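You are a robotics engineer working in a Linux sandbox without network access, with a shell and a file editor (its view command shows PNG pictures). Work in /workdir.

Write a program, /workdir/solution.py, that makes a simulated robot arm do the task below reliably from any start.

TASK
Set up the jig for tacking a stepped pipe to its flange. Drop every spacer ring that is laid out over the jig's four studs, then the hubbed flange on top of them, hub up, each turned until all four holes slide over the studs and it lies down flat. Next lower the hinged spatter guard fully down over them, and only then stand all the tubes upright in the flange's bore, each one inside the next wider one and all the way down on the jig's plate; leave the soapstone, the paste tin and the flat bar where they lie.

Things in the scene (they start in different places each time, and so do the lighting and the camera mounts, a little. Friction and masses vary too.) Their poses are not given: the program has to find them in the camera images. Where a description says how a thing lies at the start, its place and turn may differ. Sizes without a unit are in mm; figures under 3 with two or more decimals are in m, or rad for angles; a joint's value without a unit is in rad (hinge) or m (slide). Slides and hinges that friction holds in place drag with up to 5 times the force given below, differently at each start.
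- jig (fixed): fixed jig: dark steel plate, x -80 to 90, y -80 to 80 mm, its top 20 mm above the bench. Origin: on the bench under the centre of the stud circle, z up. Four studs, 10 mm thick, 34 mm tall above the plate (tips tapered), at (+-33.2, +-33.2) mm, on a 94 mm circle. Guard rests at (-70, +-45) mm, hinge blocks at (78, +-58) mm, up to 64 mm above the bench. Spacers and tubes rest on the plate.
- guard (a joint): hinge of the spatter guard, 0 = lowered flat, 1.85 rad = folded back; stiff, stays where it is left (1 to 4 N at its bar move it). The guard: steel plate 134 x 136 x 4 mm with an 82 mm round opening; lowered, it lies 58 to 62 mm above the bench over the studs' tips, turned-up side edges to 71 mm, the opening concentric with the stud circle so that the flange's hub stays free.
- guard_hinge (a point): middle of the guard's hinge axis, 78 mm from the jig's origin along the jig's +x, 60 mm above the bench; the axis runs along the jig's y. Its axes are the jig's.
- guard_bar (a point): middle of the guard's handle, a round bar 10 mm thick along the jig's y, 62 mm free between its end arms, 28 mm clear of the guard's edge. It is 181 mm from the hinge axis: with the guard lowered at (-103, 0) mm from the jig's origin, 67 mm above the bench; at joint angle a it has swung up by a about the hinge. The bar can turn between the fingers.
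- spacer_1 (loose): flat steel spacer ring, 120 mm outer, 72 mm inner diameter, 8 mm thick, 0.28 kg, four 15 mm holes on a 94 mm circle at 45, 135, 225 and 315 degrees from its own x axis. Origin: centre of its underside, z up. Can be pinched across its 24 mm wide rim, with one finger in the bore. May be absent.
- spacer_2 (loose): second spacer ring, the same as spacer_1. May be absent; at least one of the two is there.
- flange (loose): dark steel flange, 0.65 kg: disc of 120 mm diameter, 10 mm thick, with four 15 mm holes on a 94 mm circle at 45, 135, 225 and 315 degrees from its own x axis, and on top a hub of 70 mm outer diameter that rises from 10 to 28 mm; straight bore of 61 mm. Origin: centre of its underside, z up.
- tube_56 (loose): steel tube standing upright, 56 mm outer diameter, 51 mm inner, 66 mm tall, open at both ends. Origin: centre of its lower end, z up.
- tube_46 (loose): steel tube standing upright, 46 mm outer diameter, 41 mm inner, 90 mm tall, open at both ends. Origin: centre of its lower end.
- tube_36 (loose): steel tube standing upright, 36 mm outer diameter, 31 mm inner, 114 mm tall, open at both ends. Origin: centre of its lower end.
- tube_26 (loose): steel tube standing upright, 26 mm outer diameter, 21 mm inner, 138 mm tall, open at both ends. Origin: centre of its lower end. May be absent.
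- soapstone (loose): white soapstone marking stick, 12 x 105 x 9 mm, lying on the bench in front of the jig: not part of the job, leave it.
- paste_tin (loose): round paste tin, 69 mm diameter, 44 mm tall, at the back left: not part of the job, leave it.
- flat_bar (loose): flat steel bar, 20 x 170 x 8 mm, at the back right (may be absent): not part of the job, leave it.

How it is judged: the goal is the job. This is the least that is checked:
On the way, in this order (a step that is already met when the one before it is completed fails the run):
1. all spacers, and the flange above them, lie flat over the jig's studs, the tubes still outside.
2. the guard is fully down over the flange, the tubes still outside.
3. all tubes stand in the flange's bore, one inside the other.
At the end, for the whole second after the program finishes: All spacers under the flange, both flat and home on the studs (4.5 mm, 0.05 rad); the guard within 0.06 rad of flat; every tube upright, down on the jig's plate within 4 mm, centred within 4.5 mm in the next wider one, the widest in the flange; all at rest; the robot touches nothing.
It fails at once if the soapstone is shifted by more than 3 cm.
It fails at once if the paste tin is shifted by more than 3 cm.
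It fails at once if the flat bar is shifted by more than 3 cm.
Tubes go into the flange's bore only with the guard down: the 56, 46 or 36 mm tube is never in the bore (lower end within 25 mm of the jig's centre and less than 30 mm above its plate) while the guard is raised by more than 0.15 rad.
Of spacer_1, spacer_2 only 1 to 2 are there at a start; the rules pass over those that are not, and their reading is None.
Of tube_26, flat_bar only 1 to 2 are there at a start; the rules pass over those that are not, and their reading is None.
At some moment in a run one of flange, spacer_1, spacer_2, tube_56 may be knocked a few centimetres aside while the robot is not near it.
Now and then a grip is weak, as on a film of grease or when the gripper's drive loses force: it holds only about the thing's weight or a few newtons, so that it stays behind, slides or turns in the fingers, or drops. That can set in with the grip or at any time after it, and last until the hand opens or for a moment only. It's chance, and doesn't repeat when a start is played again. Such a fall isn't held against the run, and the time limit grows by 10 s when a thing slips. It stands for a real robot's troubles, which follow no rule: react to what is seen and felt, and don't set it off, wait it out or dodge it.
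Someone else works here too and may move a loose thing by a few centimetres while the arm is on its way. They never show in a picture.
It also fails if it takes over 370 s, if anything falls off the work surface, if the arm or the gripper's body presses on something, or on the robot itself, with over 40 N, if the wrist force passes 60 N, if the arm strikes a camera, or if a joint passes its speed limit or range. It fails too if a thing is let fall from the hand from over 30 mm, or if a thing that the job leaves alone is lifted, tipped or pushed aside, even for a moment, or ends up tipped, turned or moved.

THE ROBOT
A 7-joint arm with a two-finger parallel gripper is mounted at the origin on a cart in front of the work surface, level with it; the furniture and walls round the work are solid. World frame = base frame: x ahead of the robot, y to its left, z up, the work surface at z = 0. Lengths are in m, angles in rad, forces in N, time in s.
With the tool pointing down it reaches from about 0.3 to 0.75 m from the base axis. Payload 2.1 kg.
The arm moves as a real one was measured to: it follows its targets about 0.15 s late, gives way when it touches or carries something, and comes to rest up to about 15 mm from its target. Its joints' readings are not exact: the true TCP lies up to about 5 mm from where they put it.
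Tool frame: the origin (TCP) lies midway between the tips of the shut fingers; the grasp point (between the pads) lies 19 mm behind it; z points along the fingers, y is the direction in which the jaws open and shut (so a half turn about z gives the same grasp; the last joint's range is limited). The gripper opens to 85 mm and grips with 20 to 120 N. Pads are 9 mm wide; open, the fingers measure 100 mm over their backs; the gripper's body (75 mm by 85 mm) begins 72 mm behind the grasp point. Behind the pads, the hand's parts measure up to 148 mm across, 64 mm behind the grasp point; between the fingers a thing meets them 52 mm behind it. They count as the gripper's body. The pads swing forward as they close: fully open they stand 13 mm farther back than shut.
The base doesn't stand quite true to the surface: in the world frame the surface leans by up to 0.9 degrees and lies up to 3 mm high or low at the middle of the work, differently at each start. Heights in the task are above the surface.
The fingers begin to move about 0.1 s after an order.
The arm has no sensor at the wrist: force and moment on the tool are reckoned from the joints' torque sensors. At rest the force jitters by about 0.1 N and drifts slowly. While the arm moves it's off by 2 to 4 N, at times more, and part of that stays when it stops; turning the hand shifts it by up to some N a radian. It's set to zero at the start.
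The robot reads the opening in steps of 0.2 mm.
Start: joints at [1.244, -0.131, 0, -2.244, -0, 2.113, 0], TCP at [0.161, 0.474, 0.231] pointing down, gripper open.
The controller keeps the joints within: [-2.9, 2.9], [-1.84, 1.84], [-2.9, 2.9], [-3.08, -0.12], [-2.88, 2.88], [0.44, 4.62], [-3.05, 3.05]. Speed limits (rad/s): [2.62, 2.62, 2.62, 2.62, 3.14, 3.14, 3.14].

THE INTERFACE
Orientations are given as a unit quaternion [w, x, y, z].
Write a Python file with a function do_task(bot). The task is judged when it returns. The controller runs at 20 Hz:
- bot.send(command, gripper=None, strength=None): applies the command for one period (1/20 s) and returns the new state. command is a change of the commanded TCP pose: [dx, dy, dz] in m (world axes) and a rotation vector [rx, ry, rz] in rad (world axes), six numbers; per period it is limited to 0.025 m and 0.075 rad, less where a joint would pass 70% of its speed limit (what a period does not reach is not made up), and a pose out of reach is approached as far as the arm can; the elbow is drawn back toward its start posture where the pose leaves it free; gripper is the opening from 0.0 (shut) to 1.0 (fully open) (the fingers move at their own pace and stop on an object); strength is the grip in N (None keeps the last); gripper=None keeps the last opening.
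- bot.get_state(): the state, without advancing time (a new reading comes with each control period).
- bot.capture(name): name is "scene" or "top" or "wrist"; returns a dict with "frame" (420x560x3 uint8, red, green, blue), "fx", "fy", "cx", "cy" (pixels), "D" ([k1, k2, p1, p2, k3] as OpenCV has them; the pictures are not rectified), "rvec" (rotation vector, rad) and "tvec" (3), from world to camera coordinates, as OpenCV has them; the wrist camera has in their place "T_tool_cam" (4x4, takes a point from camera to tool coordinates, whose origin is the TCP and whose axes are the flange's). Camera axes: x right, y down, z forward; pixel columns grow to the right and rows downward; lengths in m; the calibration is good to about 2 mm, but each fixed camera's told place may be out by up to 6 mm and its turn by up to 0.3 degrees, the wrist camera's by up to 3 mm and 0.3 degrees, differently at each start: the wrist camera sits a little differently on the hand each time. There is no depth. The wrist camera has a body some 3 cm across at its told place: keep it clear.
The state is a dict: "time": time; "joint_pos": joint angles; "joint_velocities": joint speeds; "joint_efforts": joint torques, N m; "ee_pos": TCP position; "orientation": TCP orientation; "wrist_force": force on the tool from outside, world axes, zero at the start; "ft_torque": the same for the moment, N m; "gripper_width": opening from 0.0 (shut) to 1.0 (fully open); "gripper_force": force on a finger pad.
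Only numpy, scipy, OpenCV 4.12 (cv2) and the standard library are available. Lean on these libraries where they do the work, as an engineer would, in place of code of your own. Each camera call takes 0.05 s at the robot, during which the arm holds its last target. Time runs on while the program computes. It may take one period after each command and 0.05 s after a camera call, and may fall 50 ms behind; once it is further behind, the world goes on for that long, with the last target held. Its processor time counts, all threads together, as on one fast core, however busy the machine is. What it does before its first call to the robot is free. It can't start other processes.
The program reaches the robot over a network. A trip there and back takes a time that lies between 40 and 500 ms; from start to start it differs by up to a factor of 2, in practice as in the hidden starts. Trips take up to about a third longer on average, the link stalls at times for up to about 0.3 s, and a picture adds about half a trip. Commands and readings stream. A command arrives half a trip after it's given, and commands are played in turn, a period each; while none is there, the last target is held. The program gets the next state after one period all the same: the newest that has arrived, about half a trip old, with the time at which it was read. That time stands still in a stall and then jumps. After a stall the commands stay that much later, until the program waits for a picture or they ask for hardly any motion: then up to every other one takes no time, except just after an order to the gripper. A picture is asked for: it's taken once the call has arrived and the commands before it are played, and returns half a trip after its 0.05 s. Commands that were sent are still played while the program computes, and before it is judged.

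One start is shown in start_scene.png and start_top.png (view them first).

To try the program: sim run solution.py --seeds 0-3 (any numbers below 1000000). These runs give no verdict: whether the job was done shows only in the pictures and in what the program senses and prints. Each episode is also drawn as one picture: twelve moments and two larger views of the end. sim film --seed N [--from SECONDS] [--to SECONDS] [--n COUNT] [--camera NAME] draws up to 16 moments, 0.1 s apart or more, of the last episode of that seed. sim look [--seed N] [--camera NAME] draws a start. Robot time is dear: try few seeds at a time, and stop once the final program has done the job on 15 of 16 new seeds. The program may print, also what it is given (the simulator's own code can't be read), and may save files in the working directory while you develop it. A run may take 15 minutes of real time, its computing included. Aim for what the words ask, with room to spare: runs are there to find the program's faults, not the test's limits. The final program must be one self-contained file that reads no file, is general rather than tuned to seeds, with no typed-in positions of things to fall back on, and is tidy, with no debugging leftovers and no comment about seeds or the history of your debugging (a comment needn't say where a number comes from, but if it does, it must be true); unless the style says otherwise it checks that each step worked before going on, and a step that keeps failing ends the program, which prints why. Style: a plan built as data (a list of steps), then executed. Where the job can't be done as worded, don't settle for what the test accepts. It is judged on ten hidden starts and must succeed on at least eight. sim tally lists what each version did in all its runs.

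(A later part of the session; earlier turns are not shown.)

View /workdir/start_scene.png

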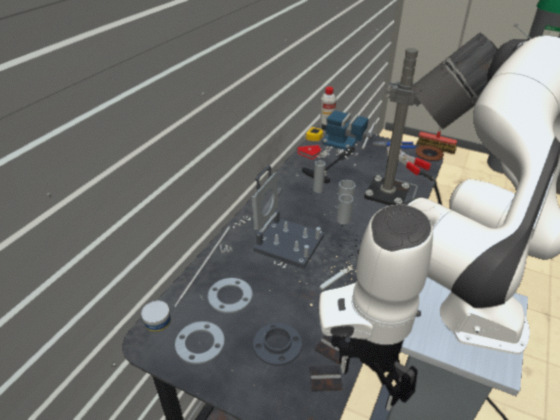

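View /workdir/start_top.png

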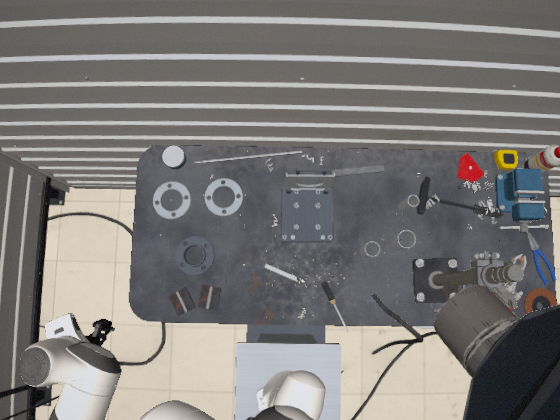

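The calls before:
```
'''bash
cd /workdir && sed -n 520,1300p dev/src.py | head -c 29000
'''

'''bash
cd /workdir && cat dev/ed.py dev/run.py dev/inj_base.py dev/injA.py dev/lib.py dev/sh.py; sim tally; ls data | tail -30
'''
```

```text
        DBG('   creep end', round(patience, 2), (apply(self.pose, point) - apply(due, point)) * 1e3, -twist * 2e3)
        return True

    def press(self, end, speed, limit):
        """Moves to the end pose unless the upward force rises by the limit first."""
        pose_at, length, _ = between(self.goal, end)
        rest = self.force[2]
        for share in np.linspace(0, 1, int(length / speed / PERIOD) + 2)[1:]:
            self.step(pose_at(share))
            if self.force[2] - rest > limit:
                break
        self.wait_still()

    def relax(self):
        """Stops pushing and carrying: stays where the hand is."""
        self.goal, self.sliding, self.weight = self.pose, np.zeros(7), 0.0

    def set_jaws(self, opening):
        self.jaws, self.least_opening = opening, 0.0
        self.hold(0.1)
        self.wait(lambda: self.opening, 0.3 * MM)

    def look(self):
        shot = self.bot.capture("wrist")
        self.read(self.bot.get_state())
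        return View(shot, self.pose, self.state["gripper_width"], self.mount)


# ---------------------------------------------------------------- the things

@dataclass(frozen=True)
class Kind:
    name: str
    shape: Shape
    radius: float
    height: float
    mass: float
    width: float  # across the place where it is gripped
    tips: float  # height of the fingertips above its underside when it is gripped
    gap: float  # room on either side between it and the pads before and after the grip
    aside: float = 0.0  # of the grip from its axis
    holed: bool = False
    jaw_turn: float = 0.0  # of the hand from the hole pattern
    lying: Shape = None  # how it looks when it has fallen over


SPACER_RING = Kind("spacer", SPACER, 60 * MM, 8 * MM, 0.28, 24 * MM, 0.0, 8 * MM, aside=48 * MM, holed=True)
# Turned by this much, the fingers miss the studs and the wrist misses the raised guard.
HUBBED_FLANGE = Kind("flange", FLANGE, 60 * MM, 28 * MM, 0.65, 70 * MM, 12.5 * MM, 7.5 * MM, holed=True,
                     jaw_turn=-20 * DEG)
PIPES = [Kind(f"tube_{d}", TUBES[d], d / 2 * MM, h * MM, 0.22, d * MM, (h - 19) * MM, 10 * MM,
              lying=LyingTube(d, h))
         for d, h in TUBE_HEIGHTS.items()]
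PASTE_TIN = Kind("paste tin", TIN, 34.5 * MM, 44 * MM, 0, 0, 0, 0)

PLATE_TOP, STUD_TOP = 20 * MM, 54 * MM


@dataclass(eq=False)
class Thing:
    kind: Kind
    pose: np.ndarray
    home: np.ndarray = None  # where it last stood level on the bench
    placed: bool = False
    dropped: bool = False  # let go of, but not seen on its seat
    lying: np.ndarray = None  # its outline's pose, if it is a tube that has fallen over
    blocked: list = field(default_factory=list)  # yaws at which the fingers met something


def is_ring(view, kind, pose):
    """Tells the two kinds of ring apart, whose outlines are alike: spacers are bright, the flange is not."""
    around = np.linspace(0, 2 * np.pi, 40)
    pixels = view.project(pose, np.c_[57 * np.cos(around), 57 * np.sin(around), np.full(40, 9)] * MM)
    face = view.sample(view.grey, pixels)[view.sample(view.free, pixels) > 0.5]
    return len(face) > 0 and (np.median(face) > 1.4) == kind.shape.bright


def spot(view, kind, plane, reach, count=3):
    """Poses and supports of the things of a kind that stand on a plane near its origin, best first."""
    found = []
    for guess in candidates(view, OUTLINES.get(kind.shape, kind.shape), plane, reach, count=count):
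        pose, support = fit(view, kind.shape, turned_to_holes(view, kind.shape, guess) if kind.holed else guess)
        if support > (0.62 if kind.holed else 0.8) and abs((inv(plane) @ pose)[2, 3]) < 14 * MM:
            if not kind.holed or is_ring(view, kind, pose):
                found.append((pose, support))
    return sorted(found, key=lambda item: -item[1])


def spot_tilted(view, kind, bench, reach):
    """Poses and supports that might be a ring's which rests on something, level or not."""
    outline, found = OUTLINES[kind.shape], []
    for height in (10, 28, 46, 62):
        for guess in candidates(view, outline, bench @ shift(z=height * MM), reach, TILTS, count=2):
            guess = turned_to_holes(view, kind.shape, fit(view, outline, guess, FREE, (8, 4))[0])
            found.append(fit(view, kind.shape, guess, FREE))
    return [(pose, support) for pose, support in found if is_ring(view, kind, pose)]


def spot_lying(view, kind, bench, reach):
    """Poses and supports that might be a tube's which lies on the bench or on the guard."""
    planes = [bench @ shift(z=height * MM) for height in (0, 66)]
    guesses = [guess for plane in planes for guess in candidates(view, kind.lying, plane, reach, yaws(0, 176, 4))]
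    return [fit(view, kind.lying, guess, LYING) for guess in guesses]


def distance(a, b):
    return norm(a[:2, 3] - b[:2, 3])


def hand_discs(opening):
    """The hand as discs (x, y, z of the lowest part, radius) in the tool's frame."""
    half = opening / 2 / MM
    fingers = [(0, side * y, z, radius) for side in (-1, 1)
               for y, z, radius in ((half + 4, 0, 7), (half + 11, -32, 14), (half + 14, -52, 20), (56, -70, 20))]
    body_camera_wrist = [(0, 0, -70, 22), (0, 0, -88, 46), (-70, -4, -150, 24), (0, 0, -188, 48), (42, 42, -188, 34)]
    return np.array(fingers + body_camera_wrist) * MM


def rim_discs(kind, in_hand):
    """A thing in the hand as small discs round its two ends, in the tool's frame."""
    around = np.linspace(0, 2 * np.pi, 16, endpoint=False)
    points = [(kind.radius * np.cos(a), kind.radius * np.sin(a), z) for a in around for z in (0, kind.height)]
    return np.c_[apply(in_hand, points), np.zeros(len(points))]


def clearance(tool, discs, columns):
    """Least gap between discs carried by the tool and columns (x, y, top, radius) on the bench."""
    centres = apply(tool, discs[:, :3])[:, None]
    beside = norm(centres[..., :2] - columns[:, :2], axis=2) - discs[:, 3:] - columns[:, 3]
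    above = centres[..., 2] - discs[:, 3:] * norm(tool[:2, 2]) - columns[:, 2]
    return np.maximum(beside, above).min()


def within_wrist_range(tool):
    return abs(heading(tool) - np.arctan2(tool[1, 3], tool[0, 3])) < 2.7


def raised(pose, by):
    return shift(z=by) @ pose


# ---------------------------------------------------------------- the job

SURVEY_HEIGHT = 0.30


def survey_pose(y, yaw):
    return shift(0.52, y, SURVEY_HEIGHT) @ turn(z=yaw * DEG) @ DOWN


LEFT_SWEEP = [survey_pose(0.40, 90), survey_pose(0.23, 90)]
MIDDLE = survey_pose(0.01, 90)
RIGHT_SWEEP = [survey_pose(-0.17, -90), survey_pose(-0.30, -90)]


class Job:
    def __init__(self, bot):
        self.arm = Arm(bot)
        self.jig = None
        self.guard = 0.0
        self.things = []
        self.held = None  # the thing in the hand
        self.in_hand = None  # and its pose in the tool's frame
        self.fit_bias = None  # by how much a free fit was off while it still lay level
        self.tip_error = 0.0  # how much farther the fingers reach than the camera would have it

    def say(self, text):
        print(f"{self.arm.state['time']:6.1f} s  {text}")

    # ---- getting about

    def bench(self, near):
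        """The frame on the bench under a pose, with the jig's axes."""
        return self.jig @ shift(*(inv(self.jig) @ near)[:2, 3])

    def over_jig(self, x, y, z, yaw):
        return self.jig @ shift(x, y, z) @ turn(z=yaw * DEG) @ DOWN

    def columns(self, but=None):
        """What stands in the way, as upright columns (x, y, top, radius)."""
        plate = [(x, y, 66) for x in np.linspace(-70, 70, 8) for y in np.linspace(-62, 62, 7)]
        bar = [(x, y, 67) for x in (-103, -87) for y in np.linspace(-36, 36, 5)]
        guard = apply(self.jig @ swung(self.guard), np.array(plate + bar) * MM) + [0, 0, 5 * MM]
        columns = [(*point, 10 * MM) for point in guard]
        columns += [(*apply(self.jig, [x * MM, y * MM, 58 * MM]), 12 * MM) for x, y in RESTS + STUDS]
        columns += [(*apply(self.jig, [x * MM, y * MM, PLATE_TOP]), 20 * MM)
                    for x in np.linspace(-62, 72, 6) for y in np.linspace(-62, 62, 6)]
        columns += [(*apply(t.pose, [0, 0, t.kind.height]), t.kind.radius) for t in self.things if t is not but]
        return np.array(columns)

    def travel(self, end, but=None):
        """Goes up, across and down to a tool pose, by the lowest way that keeps clear of everything."""
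        arm = self.arm
        discs = hand_discs(max(arm.jaws, arm.opening))
        if self.held:
            discs = np.vstack([discs, rim_discs(self.held.kind, self.in_hand)])
        columns = self.columns(self.held or but)
        lowest = max(arm.goal[2, 3], end[2, 3])
        side = np.sign(sum((inv(self.jig) @ pose)[1, 3] for pose in (arm.goal, end)))
        detours = [[]] + [[apply(self.jig, [x, side * y, 0])] for x, y in ((-0.03, 0.18), (-0.06, 0.25))]

        def route(height, detour):
            poses = [raised(pose, height - pose[2, 3]) for pose in (arm.goal, end)]
            for point in detour:
                poses.insert(1, between(*poses)[0](0.5))
                poses[1][:2, 3] = point[:2]
            return poses

        def room(poses):
            legs = [between(a, b)[0] for a, b in zip(poses, poses[1:])]
            return min(clearance(leg(share), discs, columns) for leg in legs for share in np.linspace(0, 1, 16))

        needed = min(15 * MM, clearance(end, discs, columns) - MM)
        for height in np.arange(lowest, max(lowest, 0.33) + MM, 10 * MM):
            routes = (route(height, detour) for detour in (detours if self.guard > 0.5 else detours[:1]))
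            poses = next((poses for poses in routes if room(poses) >= needed), None)
            if poses:
                break
        else:
            raise Failure("there is no free way")
        if not self.held and room([arm.goal, end]) >= 25 * MM:
            poses = []
        for pose in poses + [end]:
            if norm(difference(pose, arm.goal)) > 1e-6:
                arm.move(pose, speed=0.3 if self.held else 0.4)

    def view_from(self, tool):
        self.travel(tool)
        self.arm.wait_still()
        return self.arm.look()

    def view_of(self, pose, yaw, height, lead=0.0):
        """A view of the bench at a pose, from that height or as much higher as the hand needs."""
        self.arm.jaws = FULL_OPENING
        tool = self.bench(pose) @ turn(z=yaw * DEG) @ shift(lead, 0, height) @ DOWN
        while clearance(tool, hand_discs(FULL_OPENING), self.columns()) < 25 * MM:
            tool = raised(tool, 10 * MM)
        return self.view_from(tool)

    # ---- finding things

    def survey(self):
        """Finds the jig, calibrates the camera on it and lists what lies about."""
        arm, views = self.arm, []
        arm.move(raised(arm.goal, SURVEY_HEIGHT - arm.goal[2, 3]))
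        for pose in LEFT_SWEEP + [MIDDLE]:
            arm.move(pose)
            arm.wait_still()
            views.append(arm.look())
        guesses = candidates(views[-1], JIG, self.centre_of(views[-1]), 0.16, yaws(-32, 32, 4), count=2)
        self.jig, support = max((fit(views[-1], JIG, guess) for guess in guesses), key=lambda item: item[1])
        if support < 0.7:
            raise Failure("the jig is not to be seen")
        for pose in (self.over_jig(-0.04, 0.04, 0.12, 90), self.over_jig(-0.04, -0.04, 0.12, -90),
                     self.over_jig(-0.04, -0.05, SURVEY_HEIGHT, -90)):
            arm.move(pose)
            arm.wait_still()
            views.append(arm.look())
        self.jig, arm.mount = calibrate(views[-4:], self.jig)
        for view in views:
            view.mount = arm.mount
        if min(view.support(JIG, self.jig) for view in views[-3:-1]) < 0.6:
            raise Failure("the pictures of the jig do not agree")
        self.guard = guard_angle([views[-4], views[-1]], self.jig)
        self.things = self.things_in(views[:2], [SPACER_RING, HUBBED_FLANGE, PASTE_TIN])
        self.things += self.things_in([self.view_from(pose) for pose in RIGHT_SWEEP], PIPES)
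        missing = [kind.name for kind in [SPACER_RING, HUBBED_FLANGE] + PIPES[:3] if not self.all_of(kind)]
        if missing:
            raise Failure("not found: " + ", ".join(missing))
        self.say("found " + ", ".join(thing.kind.name for thing in self.things) + f"; guard at {self.guard:.2f} rad")

    def all_of(self, kind):
        return [thing for thing in self.things if thing.kind is kind]

    @staticmethod
    def centre_of(view):
        """The point of the base's plane in the middle of the picture's free part."""
        eye, ray = view.camera[:3, 3], view.camera[:3, :3] @ [0, -0.05, 1]
        return shift(*(eye - ray * eye[2] / ray[2]))

    def things_in(self, views, kinds):
        things = []
        for kind in kinds:
            sightings = [s for view in views for s in spot(view, kind, self.bench(self.centre_of(view)), 0.22)]
            found = []
            for pose, _ in sorted(sightings, key=lambda item: -item[1]):
                if all(distance(pose, other.pose) > 70 * MM for other in found):
                    found.append(Thing(kind, pose, pose))
            things += found[:2 if kind is SPACER_RING else 1]
        return things

    def is_another(self, thing, pose):
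        """Whether a pose is that of another thing of the same kind."""
        return any(norm(pose[:3, 3] - other.pose[:3, 3]) < (5 if other.placed else 60) * MM
                   for other in self.all_of(thing.kind) if other is not thing)

    def update(self, thing, view, near, reach):
        """Looks for a thing standing on the bench near a pose. Returns whether it is seen."""
        for pose, _ in spot(view, thing.kind, self.bench(near), reach):
            if not self.is_another(thing, pose):
                thing.pose, thing.home, thing.lying = pose, pose, None
                return True
        return False

    def update_fallen(self, thing, view, near, reach):
        """Looks, from two sides, for a ring resting on something or for a tube on its side."""
        kind = thing.kind
        shape, search, slack = (kind.shape, spot_tilted, FREE) if kind.holed else (kind.lying, spot_lying, LYING)
        guesses = sorted(search(view, kind, self.bench(near), reach), key=lambda item: -item[1])
        guesses = [pose for pose, support in guesses if support > 0.45 and not self.is_another(thing, pose)][:5]
        if not guesses:
            return False
        second = self.view_of(guesses[0], 0, 0.24)
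        fits = [fit([view, second], shape, guess, slack, (10, 6, 4, 2)) for guess in guesses]
        DBG('fallen', *[(difference(inv(self.jig) @ p, np.eye(4)) * 1e3, round(s, 2)) for p, s in fits])
        for pose, support in sorted(fits, key=lambda item: -item[1]):
            height = (inv(self.jig) @ pose)[2, 3] / MM
            if kind.holed and support > 0.6 and height > -6 and not self.is_another(thing, pose):
                thing.pose = pose
                return True
            if not kind.holed and support > 0.45 and (-6 < height < 10 or 52 < height < 82):
                thing.lying = pose
                thing.pose = pose @ shift(-kind.height / 2, 0, kind.radius) @ turn(y=90 * DEG)
                return True
        return False

    def find(self, thing):
        """Takes a fresh look at a thing and its neighbours. Returns the view that shows it."""
        view = self.view_of(thing.pose, *((90, 0.14) if thing.kind.holed else (-60, 0.2, 30 * MM)))
        sweep = sorted(LEFT_SWEEP + [MIDDLE] + RIGHT_SWEEP, key=lambda tool: distance(tool, thing.pose))
        near, reach = thing.pose, 0.1
        while not (self.update(thing, view, near, reach) or self.update_fallen(thing, view, near, reach)):
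            if not sweep:
                raise Failure("it is not to be seen")
            view = self.view_from(sweep.pop(0))
            near, reach = self.centre_of(view), 0.2
        for other in self.things:
            if other is not thing and not other.placed and distance(other.pose, thing.pose) < 0.2:
                self.update(other, view, other.pose, 50 * MM)
        return view

    def on_seat(self, thing, seat, view):
        """Whether the view shows the thing down on its seat; if so, it counts as placed."""
        pose, support = fit(view, thing.kind.shape, seat, reaches=(10, 6, 3, 2))
        error = difference(pose, seat)
        DBG('placed', error * 1e3, support)
        thing.placed = support > 0.55 and norm(error[:2]) < 4.5 * MM and abs(error[2]) < 4 * MM
        if thing.placed:
            thing.pose = pose
        return thing.placed

    # ---- picking

    def litter(self, thing, view):
        """Low columns for bright things on the bench round a ring, such as the soapstone."""
        step = 2 * MM
        plane = self.bench(thing.pose) @ shift(z=9 * MM)
        grey, free = view.plan_view(plane, 0.1, step)
        bright = cv2.morphologyEx(np.uint8((grey > 1.35) & (free > 0.9)), cv2.MORPH_OPEN, np.ones((3, 3)))
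        points = (np.argwhere(bright)[:, ::-1] - len(grey) // 2) * step
        points = points[norm(points, axis=1) > thing.kind.radius + 3 * MM]
        return np.c_[apply(plane, np.c_[points, np.zeros(len(points))]), np.full(len(points), step)]

    def grasp_on(self, thing, yaw):
        """The tool pose that grips a thing, with the hand turned about as far as the world yaw."""
        kind = thing.kind
        angle = yaw - yaw_of(thing.pose)
        if kind.holed:
            angle -= wrap(angle - kind.jaw_turn, np.pi / 2)
        height = kind.tips - tip_setback(kind.width) + self.tip_error
        return thing.pose @ turn(z=angle) @ shift(0, kind.aside, height) @ DOWN

    def choose_yaw(self, thing, view):
        """The turn of the hand that has room at the thing and is handy to reach."""
        kind = thing.kind
        columns = self.columns(thing)
        if kind is SPACER_RING:
            columns = np.vstack([columns, self.litter(thing, view)])
        discs = hand_discs(kind.width + 2 * kind.gap)
        handy, spread = {SPACER: (90, 180), FLANGE: (30, 90)}.get(kind.shape, (-45, 90))

        def merit(yaw):
            tool = self.grasp_on(thing, yaw)
            room = min(clearance(tool, discs, columns), 25 * MM)
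            room -= 30 * MM * sum(abs(wrap(heading(tool) - blocked)) < 0.5 for blocked in thing.blocked)
            effort = 4 * MM * abs(heading(tool) - handy * DEG) + 0.2 * max(norm(tool[:2, 3]) - 0.68, 0)
            return room - effort + 0.5 * tool[2, 3] if within_wrist_range(tool) else -np.inf
        return heading(self.grasp_on(thing, max(np.arange(handy - spread, handy + spread + 1, 15) * DEG, key=merit)))

    def close_on(self, thing):
        """Closes the fingers. Returns whether they hold something as wide as the thing; the pads give a little."""
        self.arm.set_jaws(0.0)
        return -9 * MM < self.arm.opening - thing.kind.width < 3 * MM

    def lift(self, thing, in_hand):
        arm = self.arm
        self.held, self.in_hand, thing.dropped = thing, in_hand, True
        arm.relax()
        arm.weight, arm.weight_at = 9.81 * thing.kind.mass, in_hand[:3, 3]
        arm.least_opening = arm.opening - 6 * MM
        arm.move(raised(arm.goal, 20 * MM))

    def pick(self, thing):
        arm, kind = self.arm, thing.kind
        view = self.find(thing)
        if thing.lying is not None:
            self.stand_up(thing)
            view = self.find(thing)
            if thing.lying is not None:
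                raise Failure("it has fallen over again")
        yaw = self.choose_yaw(thing, view)
        arm.jaws = kind.width + 2 * kind.gap
        self.travel(self.grasp_on(thing, yaw) @ shift(z=kind.tips - kind.height - 16 * MM), but=thing)
        arm.wait_still()

        on_bench = thing.pose is thing.home
        pose, support = fit(arm.look(), kind.shape, thing.pose, LEVEL if on_bench else HELD, (10, 6, 3, 2))
        if support < 0.6 or norm(pose[:3, 3] - thing.pose[:3, 3]) > 6 * MM:
            raise Failure("it has been moved")
        thing.pose = pose
        grasp = self.grasp_on(thing, yaw)
        feel = on_bench and kind.tips == 0  # so thin that the fingers go down to the bench
        if arm.creep(raised(grasp, 5 * MM if feel else 0), 0.022, 1.3 * MM) and feel:
            arm.press(raised(grasp, -7 * MM), 0.02, 4)
        if arm.pose[2, 3] - grasp[2, 3] > 5 * MM:
            thing.blocked.append(yaw)
            arm.move(grasp @ shift(z=-40 * MM))
            raise Failure("the fingers met something on the way down")

        holding = self.close_on(thing)
        view = arm.look()
        pose, support = fit(view, kind.shape, thing.pose, LEVEL if on_bench else FREE, (14, 8, 4, 2))
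        DBG('closed', arm.opening * 1e3, support, difference(pose, thing.pose) * 1e3, arm.force)
        if not holding or support < 0.6:
            self.let_go(kind)
            raise Failure("the grip closed badly")
        self.fit_bias = inv(pose) @ fit(view, kind.shape, pose, HELD, (3, 2))[0]
        self.lift(thing, inv(view.tool) @ pose)
        if feel:
            self.tip_error = self.in_hand[2, 3] - 0.5 * MM
        self.check_grip(3 * MM, 3 * DEG)

    def check_grip(self, slide, swing):
        """Measures the thing in the hand anew; it may have slid and swung only by so much."""
        self.arm.wait_still()
        view, kind = self.arm.look(), self.held.kind
        pose, support = fit(view, kind.shape, view.tool @ self.in_hand, HELD, (12, 12, 6, 3, 2))
        in_hand = inv(view.tool) @ pose @ inv(self.fit_bias)
        top = [0, 0, kind.height]
        slid, swung_by = norm(apply(in_hand, top) - apply(self.in_hand, top)), tilt_between(in_hand, self.in_hand)
        DBG('grip', slid * 1e3, swung_by * 1e3, support, in_hand[:3, 3] * 1e3, self.arm.state['gripper_force'])
        # A tube's rim shows its lean only roughly, so a small change in it is taken for noise.
        if support > 0.6 and (kind.holed or slid > MM or swung_by > 1.2 * DEG):
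            self.in_hand = in_hand
        if support < 0.6 or slid > slide or swung_by > swing:
            raise Slipped("it slid in the fingers")

    def let_go(self, kind):
        """Opens the fingers and draws them back, to where the thing can be seen."""
        arm = self.arm
        self.held = None
        arm.relax()
        arm.set_jaws(min(kind.width + 1.5 * kind.gap, FULL_OPENING))
        arm.move(arm.goal @ shift(z=-75 * MM if kind.holed else -50 * MM), speed=0.15)

    def set_down(self, place):
        """Lowers the thing in the hand until it meets the bench at a place, and lets go of it."""
        thing = self.held
        tool = place @ inv(self.in_hand)
        self.travel(raised(tool, 20 * MM))
        self.arm.press(raised(tool, -20 * MM), 0.03, 6)
        thing.pose = place
        self.let_go(thing.kind)

    def abandon_grip(self):
        """Gets a badly held thing safely out of the hand, and notes where to look for it."""
        thing, arm = self.held, self.arm
        arm.least_opening = 0.0
        arm.wait_still()
        DBG('abandon', arm.opening * 1e3, arm.state['gripper_force'], arm.force)
        if arm.opening > thing.kind.width - 9 * MM:
            arm.least_opening = arm.opening - 6 * MM
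            try:
                return self.set_down(thing.home @ turn(z=yaw_of(arm.goal @ self.in_hand) - yaw_of(thing.home)))
            except Slipped:
                arm.wait_still()
        thing.pose = self.bench(arm.pose @ self.in_hand)
        if arm.opening > 2.5 * MM:  # it hangs from the fingers: lower it where it is
            arm.press(raised(arm.goal, 25 * MM - arm.goal[2, 3]), 0.03, 6)
            return self.let_go(thing.kind)
        self.held, arm.weight = None, 0.0
        arm.move(raised(arm.goal, 40 * MM))

    def stand_up(self, tube):
        """Grips a fallen tube at a slant, swings it upright and stands it where the flange was."""
        arm, kind = self.arm, tube.kind
        self.say(f"{kind.name} has fallen over")
        columns, discs = self.columns(tube), hand_discs(kind.width + 2 * kind.gap)
        options = []
        for lying in (tube.lying, tube.lying @ turn(z=np.pi)):
            upright = lying @ shift(-kind.height / 2, 0, kind.radius) @ turn(y=90 * DEG)
            for along in np.linspace(max(48 * MM - kind.height / 2, 0), kind.height / 2 - 18 * MM, 3):
                for flip in (0, np.pi):
                    tool = lying @ shift(along, 0, kind.radius) @ turn(y=35 * DEG) @ turn(z=flip) @ DOWN
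                    tool = tool @ shift(z=8 * MM + tip_setback(kind.width) - self.tip_error)
                    outward = max(norm((tool @ shift(z=-0.3))[:2, 3]) - 0.5, 0)
                    merit = min(clearance(tool, discs, columns), 20 * MM) - 0.1 * (along + outward)
                    if within_wrist_range(tool):
                        options.append((merit - 3 * MM * abs(heading(tool)), tool, inv(tool) @ upright))
        _, tool, in_hand = max(options, key=lambda option: option[0])
        arm.jaws = kind.width + 2 * kind.gap
        self.travel(tool @ shift(z=-kind.radius - 35 * MM), but=tube)
        arm.creep(tool, 0.025, 1.5 * MM)
        DBG('stand up', difference(arm.pose, tool) * 1e3, arm.state['joint_pos'] * 57.3)
        if not self.close_on(tube):
            self.let_go(kind)
            raise Failure("the grip on the fallen tube closed badly")
        self.lift(tube, in_hand)
        # The wrist ends up leaning to the left, away from the jig.
        place = self.all_of(HUBBED_FLANGE)[0].home
        tube.home = self.bench(place) @ turn(z=np.arctan2(place[1, 3], place[0, 3]) - yaw_of(self.jig) - 90 * DEG)
        self.set_down(tube.home)
        DBG('stood', arm.state['joint_pos'] * 57.3)

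    # ---- placing

    def insert(self, seat, mouth):
        """Lowers the thing in the hand through a mouth at that height above its seat, down to the seat."""
        arm = self.arm
        hover = seat @ shift(z=mouth + 26 * MM)
        self.travel(hover @ inv(self.in_hand))
        for x, y in [(0, 0), (0, 0), (2, 0), (-2, 0), (0, 2), (0, -2)]:
            self.check_grip(11 * MM, 8 * DEG)
            if norm(difference(hover @ inv(self.in_hand), arm.goal)[:3]) > 2 * MM:
                arm.move(hover @ inv(self.in_hand))
            aim = seat @ shift(x * MM, y * MM)
            if arm.creep(aim @ shift(z=mouth - 10 * MM) @ inv(self.in_hand), 0.012, MM, self.in_hand[:3, 3], gate=0.6):
                arm.press(aim @ shift(z=-14 * MM) @ inv(self.in_hand), 0.03, 6)
            DBG('seat', difference(arm.pose @ self.in_hand, seat) * 1e3, arm.force)
            if (inv(seat) @ arm.pose @ self.in_hand)[2, 3] < 3.5 * MM:
                return
            self.say("it caught on the way in")
            arm.move(hover @ inv(self.in_hand), speed=0.1)
        raise Failure("it does not go in")

    def transfer(self, thing, seat, mouth, yaw):
        """Brings a thing to its seat, with the hand at about that yaw on the jig, and checks it there."""
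        kind = thing.kind
        if thing.dropped and distance(thing.pose, seat) < 0.1 and self.on_seat(thing, seat, self.view_of(seat, -90, 0.14)):
            return
        try:
            self.pick(thing)
            angle = yaw + yaw_of(self.jig) - yaw_of(seat @ inv(self.in_hand))
            self.insert(seat @ turn(z=angle - wrap(angle, np.pi / 2) if kind.holed else angle), mouth)
        except Failure:
            if self.held:
                self.abandon_grip()
            raise
        thing.pose = seat
        self.let_go(kind)
        self.arm.wait_still()
        if not self.on_seat(thing, seat, self.arm.look()):
            raise Failure("it is not seen on its seat")

    def stack(self, ring):
        """Drops a spacer or the flange over the studs."""
        level = PLATE_TOP + sum(t.kind.height for t in self.things if t.placed)
        yaw = 90 * DEG if ring.kind is SPACER_RING else ring.kind.jaw_turn
        self.transfer(ring, self.jig @ shift(z=level), STUD_TOP - level, yaw)

    def nest(self, tube, outer):
        """Stands a tube in the bore of the flange or of the next wider tube."""
        if tube.dropped and not outer.kind.holed:  # the last try may have shifted the wider tube
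            pose, support = fit(self.view_of(outer.pose, -90, 0.14), outer.kind.shape, outer.pose, reaches=(10, 6, 3, 2))
            if support > 0.55 and norm(pose[:3, 3] - outer.pose[:3, 3]) < 7 * MM:
                outer.pose = pose
        mouth = inv(self.jig) @ outer.pose @ shift(z=outer.kind.height)
        self.transfer(tube, self.jig @ shift(*mouth[:2, 3], PLATE_TOP), mouth[2, 3] - PLATE_TOP, -45 * DEG)

    # ---- the guard

    def on_bar(self, angle):
        """The tool pose that holds the guard's bar, the wrist leaning away from the wall."""
        bar = (swung(angle) @ BAR)[:3, 3]
        return self.jig @ shift(*bar) @ turn(y=-0.2 * angle) @ turn(z=-90 * DEG) @ DOWN @ shift(z=15 * MM - self.tip_error)

    def angle_held(self):
        bar = (inv(self.jig @ HINGE) @ self.ar
```

```text
s=open('/workdir/dev/src.py').read()
def R(a,b):
    global s
    assert s.count(a)==1,(a,s.count(a));s=s.replace(a,b)
def B(a,b,new):
    global s
    i=s.index(a);j=s.index(b,i);s=s[:i]+new+s[j:]
def W():open('/workdir/dev/src.py','w').write(s)
import pickle,time,traceback,numpy as np,os,sys,types
np.set_printoptions(precision=1,suppress=True,linewidth=200)
M=types.ModuleType('sol');sys.modules['sol']=M
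exec(compile(open('/workdir/dev/src.py').read(),'src.py','exec'),M.__dict__)
class Rec:
    def __init__(s,b):s.b=b;s.log=[];s.pics=[]
    def send(s,c,**k):
        st=s.b.send(c,**k);a=getattr(J[0],'arm',None);s.log.append((st,a.goal,a.command,k['gripper']));return st
    def get_state(s):return s.b.get_state()
    def capture(s,n):
        c=s.b.capture(n);s.pics.append((n,c,s.b.get_state()));return c
J=[None]
def do_task(bot):
    r=Rec(bot)
    M.DBG=lambda *a:print('%6.1f      '%bot.get_state()['time'],*[round(float(x),3) if isinstance(x,(float,np.floating)) else x for x in a])
    i0=M.Job.__init__
    def init(s,b):J[0]=s;i0(s,b)
    M.Job.__init__=init
    try:M.do_task(r)
    except Exception:print(traceback.format_exc())
    finally:
        fn='data/r_%d.pkl'%(time.time()*100%1e8);j=J[0];print(fn,'trip',j.arm.trip)
        pickle.dump(dict(log=r.log,pics=r.pics,jig=j.jig,mount=j.arm.mount,things=[(t.kind.name,t.pose) for t in j.things]),open(fn,'wb'))
import pickle,time,traceback,numpy as np,os,sys,types
np.set_printoptions(precision=1,suppress=True,linewidth=200)
M=types.ModuleType('sol');sys.modules['sol']=M
exec(compile(open('/workdir/dev/src.py').read(),'src.py','exec'),M.__dict__)
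class Rec:
    def __init__(s,b):s.b=b;s.log=[];s.pics=[]
    def send(s,c,**k):
        inject(s,k);st=s.b.send(c,**k);a=getattr(J[0],'arm',None);s.log.append((st,a.goal,a.command,k['gripper']));return st
    def get_state(s):return s.b.get_state()
    def capture(s,n):
        c=s.b.capture(n);s.pics.append((n,c,s.b.get_state()));return c
J=[None]
def do_task(bot):
    r=Rec(bot)
    M.DBG=lambda *a:print('%6.1f      '%bot.get_state()['time'],*[round(float(x),3) if isinstance(x,(float,np.floating)) else x for x in a])
    i0=M.Job.__init__
    def init(s,b):J[0]=s;i0(s,b)
    M.Job.__init__=init
    try:M.do_task(r)
    except Exception:print(traceback.format_exc())
    finally:
        fn='data/r_%d.pkl'%(time.time()*100%1e8);j=J[0];print(fn,'trip',j.arm.trip)
        pickle.dump(dict(log=r.log,pics=r.pics,jig=j.jig,mount=j.arm.mount,things=[(t.kind.name,t.pose) for t in j.things]),open(fn,'wb'))

DONE={};OPEN=[0,0]
def inject(r,k):
    j=J[0];a=getattr(j,'arm',None)
    if a is None:return
    t=getattr(j,'held',None)
    if t is not None and a.least_opening and not OPEN[0]:
        n=t.kind.name;lst=PLAN.get(n,[])
        if lst:
            how,x,extra=lst[0];p=M.inv(j.jig)@a.goal@j.in_hand;dist=np.hypot(*p[:2,3])
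            if (how=='dist' and dist<x) or (how=='z' and dist<.004 and p[2,3]<x):
                lst.pop(0);OPEN[:]=[12,(t.kind.width+extra)/.085];print('%6.1f  INJECT'%a.state['time'],n,how,x)
    if OPEN[0]:OPEN[0]-=1;k['gripper']=OPEN[1]
import pickle,time,traceback,numpy as np,os,sys,types
np.set_printoptions(precision=1,suppress=True,linewidth=200)
M=types.ModuleType('sol');sys.modules['sol']=M
exec(compile(open('/workdir/dev/src.py').read(),'src.py','exec'),M.__dict__)
class Rec:
    def __init__(s,b):s.b=b;s.log=[];s.pics=[]
    def send(s,c,**k):
        inject(s,k);st=s.b.send(c,**k);a=getattr(J[0],'arm',None);s.log.append((st,a.goal,a.command,k['gripper']));return st
    def get_state(s):return s.b.get_state()
    def capture(s,n):
        c=s.b.capture(n);s.pics.append((n,c,s.b.get_state()));return c
J=[None]
def do_task(bot):
    r=Rec(bot)
    M.DBG=lambda *a:print('%6.1f      '%bot.get_state()['time'],*[round(float(x),3) if isinstance(x,(float,np.floating)) else x for x in a])
    i0=M.Job.__init__
    def init(s,b):J[0]=s;i0(s,b)
    M.Job.__init__=init
    try:M.do_task(r)
    except Exception:print(traceback.format_exc())
    finally:
        fn='data/r_%d.pkl'%(time.time()*100%1e8);j=J[0];print(fn,'trip',j.arm.trip)
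        pickle.dump(dict(log=r.log,pics=r.pics,jig=j.jig,mount=j.arm.mount,things=[(t.kind.name,t.pose) for t in j.things]),open(fn,'wb'))

DONE={};OPEN=[0,0]
def inject(r,k):
    j=J[0];a=getattr(j,'arm',None)
    if a is None:return
    t=getattr(j,'held',None)
    if t is not None and a.least_opening and not OPEN[0]:
        n=t.kind.name;lst=PLAN.get(n,[])
        if lst:
            how,x,extra=lst[0];p=M.inv(j.jig)@a.goal@j.in_hand;dist=np.hypot(*p[:2,3])
            if (how=='dist' and dist<x) or (how=='z' and dist<.004 and p[2,3]<x):
                lst.pop(0);OPEN[:]=[12,(t.kind.width+extra)/.085];print('%6.1f  INJECT'%a.state['time'],n,how,x)
    if OPEN[0]:OPEN[0]-=1;k['gripper']=OPEN[1]
PLAN={'spacer':[('dist',.02,.001)],'flange':[('dist',.05,.004)],'tube_36':[('dist',.2,.003)]}
import pickle,sys,glob,time,numpy as np,cv2
exec(open('/workdir/dev/src.py').read())
DBG=lambda *a:print(*a)
np.set_printoptions(precision=1,suppress=True,linewidth=200)
def load(f):
    d=pickle.load(open(f,'rb'))
    d['V']={round(s['time'],1):View(c,kinematics(s['joint_pos']+JOINT_OFFSETS)[0],s['gripper_width'],d['mount']) for n,c,s in d['pics'][3:] if n=='wrist'}
    return d
def near(d,t):return d['V'][min(d['V'],key=lambda k:abs(k-t))]
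def pic(v,k=1):return cv2.cvtColor(np.uint8(np.clip(cv2.resize(v.grey,None,fx=k,fy=k)*120,0,255)),cv2.COLOR_GRAY2BGR)
def draw(im,v,P,p,c=(0,0,255),k=1):
    for u in v.project(p,P): cv2.circle(im,tuple(int(round(a)) for a in (u+.5)*k-.5),1,c,-1)
import pickle,sys,numpy as np,cv2
np.set_printoptions(precision=1,suppress=True,linewidth=200)
exec(open('dev/src.py').read())
d=pickle.load(open(sys.argv[1],'rb'));a,b=float(sys.argv[2]),float(sys.argv[3])
ims=[]
for n,c,s in d['pics']:
    if a<=s['time']<=b:
        im=c['frame'][...,::-1].copy();cv2.putText(im,'%.1f'%s['time'],(5,20),0,.7,(0,0,255),2);ims.append(im)
ims=ims[:12]
if ims:
    while len(ims)%3:ims.append(ims[0]*0)
    cv2.imwrite('pics/a.png',np.vstack([np.hstack(ims[i:i+3]) for i in range(0,len(ims),3)]))
if len(sys.argv)>4:
    for s,g,c,j in d['log'][::int(sys.argv[4])]:
        if a<=s['time']<=b:
            p=kinematics(s['joint_pos']+JOINT_OFFSETS)[0]
            print('%.2f'%s['time'],g[:3,3]*1e3,difference(p,g)*1e3,s['wrist_force'],'%.1f %.1f %.0f'%(j*85,s['gripper_width']*85,s['gripper_force']))
version 1, dev/p0.py: 1 runs, on seeds 0; peak wrist force 0 N, highest fall 0 mm, largest shift of a thing to be left alone 0 mm
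version 2, dev/p1.py: 1 runs, on seeds 5; peak wrist force 3 N, highest fall 0 mm, largest shift of a thing to be left alone 0 mm
version 3, dev/p2.py: 3 runs, on seeds 2-4; peak wrist force 3 N, highest fall 0 mm, largest shift of a thing to be left alone 0 mm
version 4, dev/run.py: 9 runs, on seeds 5-10; peak wrist force 35 N, highest fall 5 mm, largest shift of a thing to be left alone 0 mm
version 5, dev/drop_rings.py: 2 runs, on seeds 11; peak wrist force 26 N, highest fall 41 mm, largest shift of a thing to be left alone 0 mm
version 6, dev/drop_tubes.py: 1 runs, on seeds 12; peak wrist force 33 N, highest fall 132 mm, largest shift of a thing to be left alone 0 mm
version 7, dev/injB.py: 1 runs, on seeds 11; peak wrist force 35 N, highest fall 112 mm, largest shift of a thing to be left alone 0 mm
version 8, dev/injA.py: 1 runs, on seeds 13; peak wrist force 31 N, highest fall 98 mm, largest shift of a thing to be left alone 0 mm
The program as it stands hasn't run.
p0_153792.pkl
p1_15720.pkl
p2_1606782.pkl
p2_1606852.pkl
p2_1606971.pkl
r_21717037.pkl
r_21742536.pkl
r_21769961.pkl
r_21803009.pkl
r_21803890.pkl
r_21845525.pkl
r_21847262.pkl
r_21849163.pkl
r_21859412.pkl
r_21883260.pkl
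r_21900988.pkl
r_21918424.pkl
r_21994309.pkl
r_22021394.pkl
```

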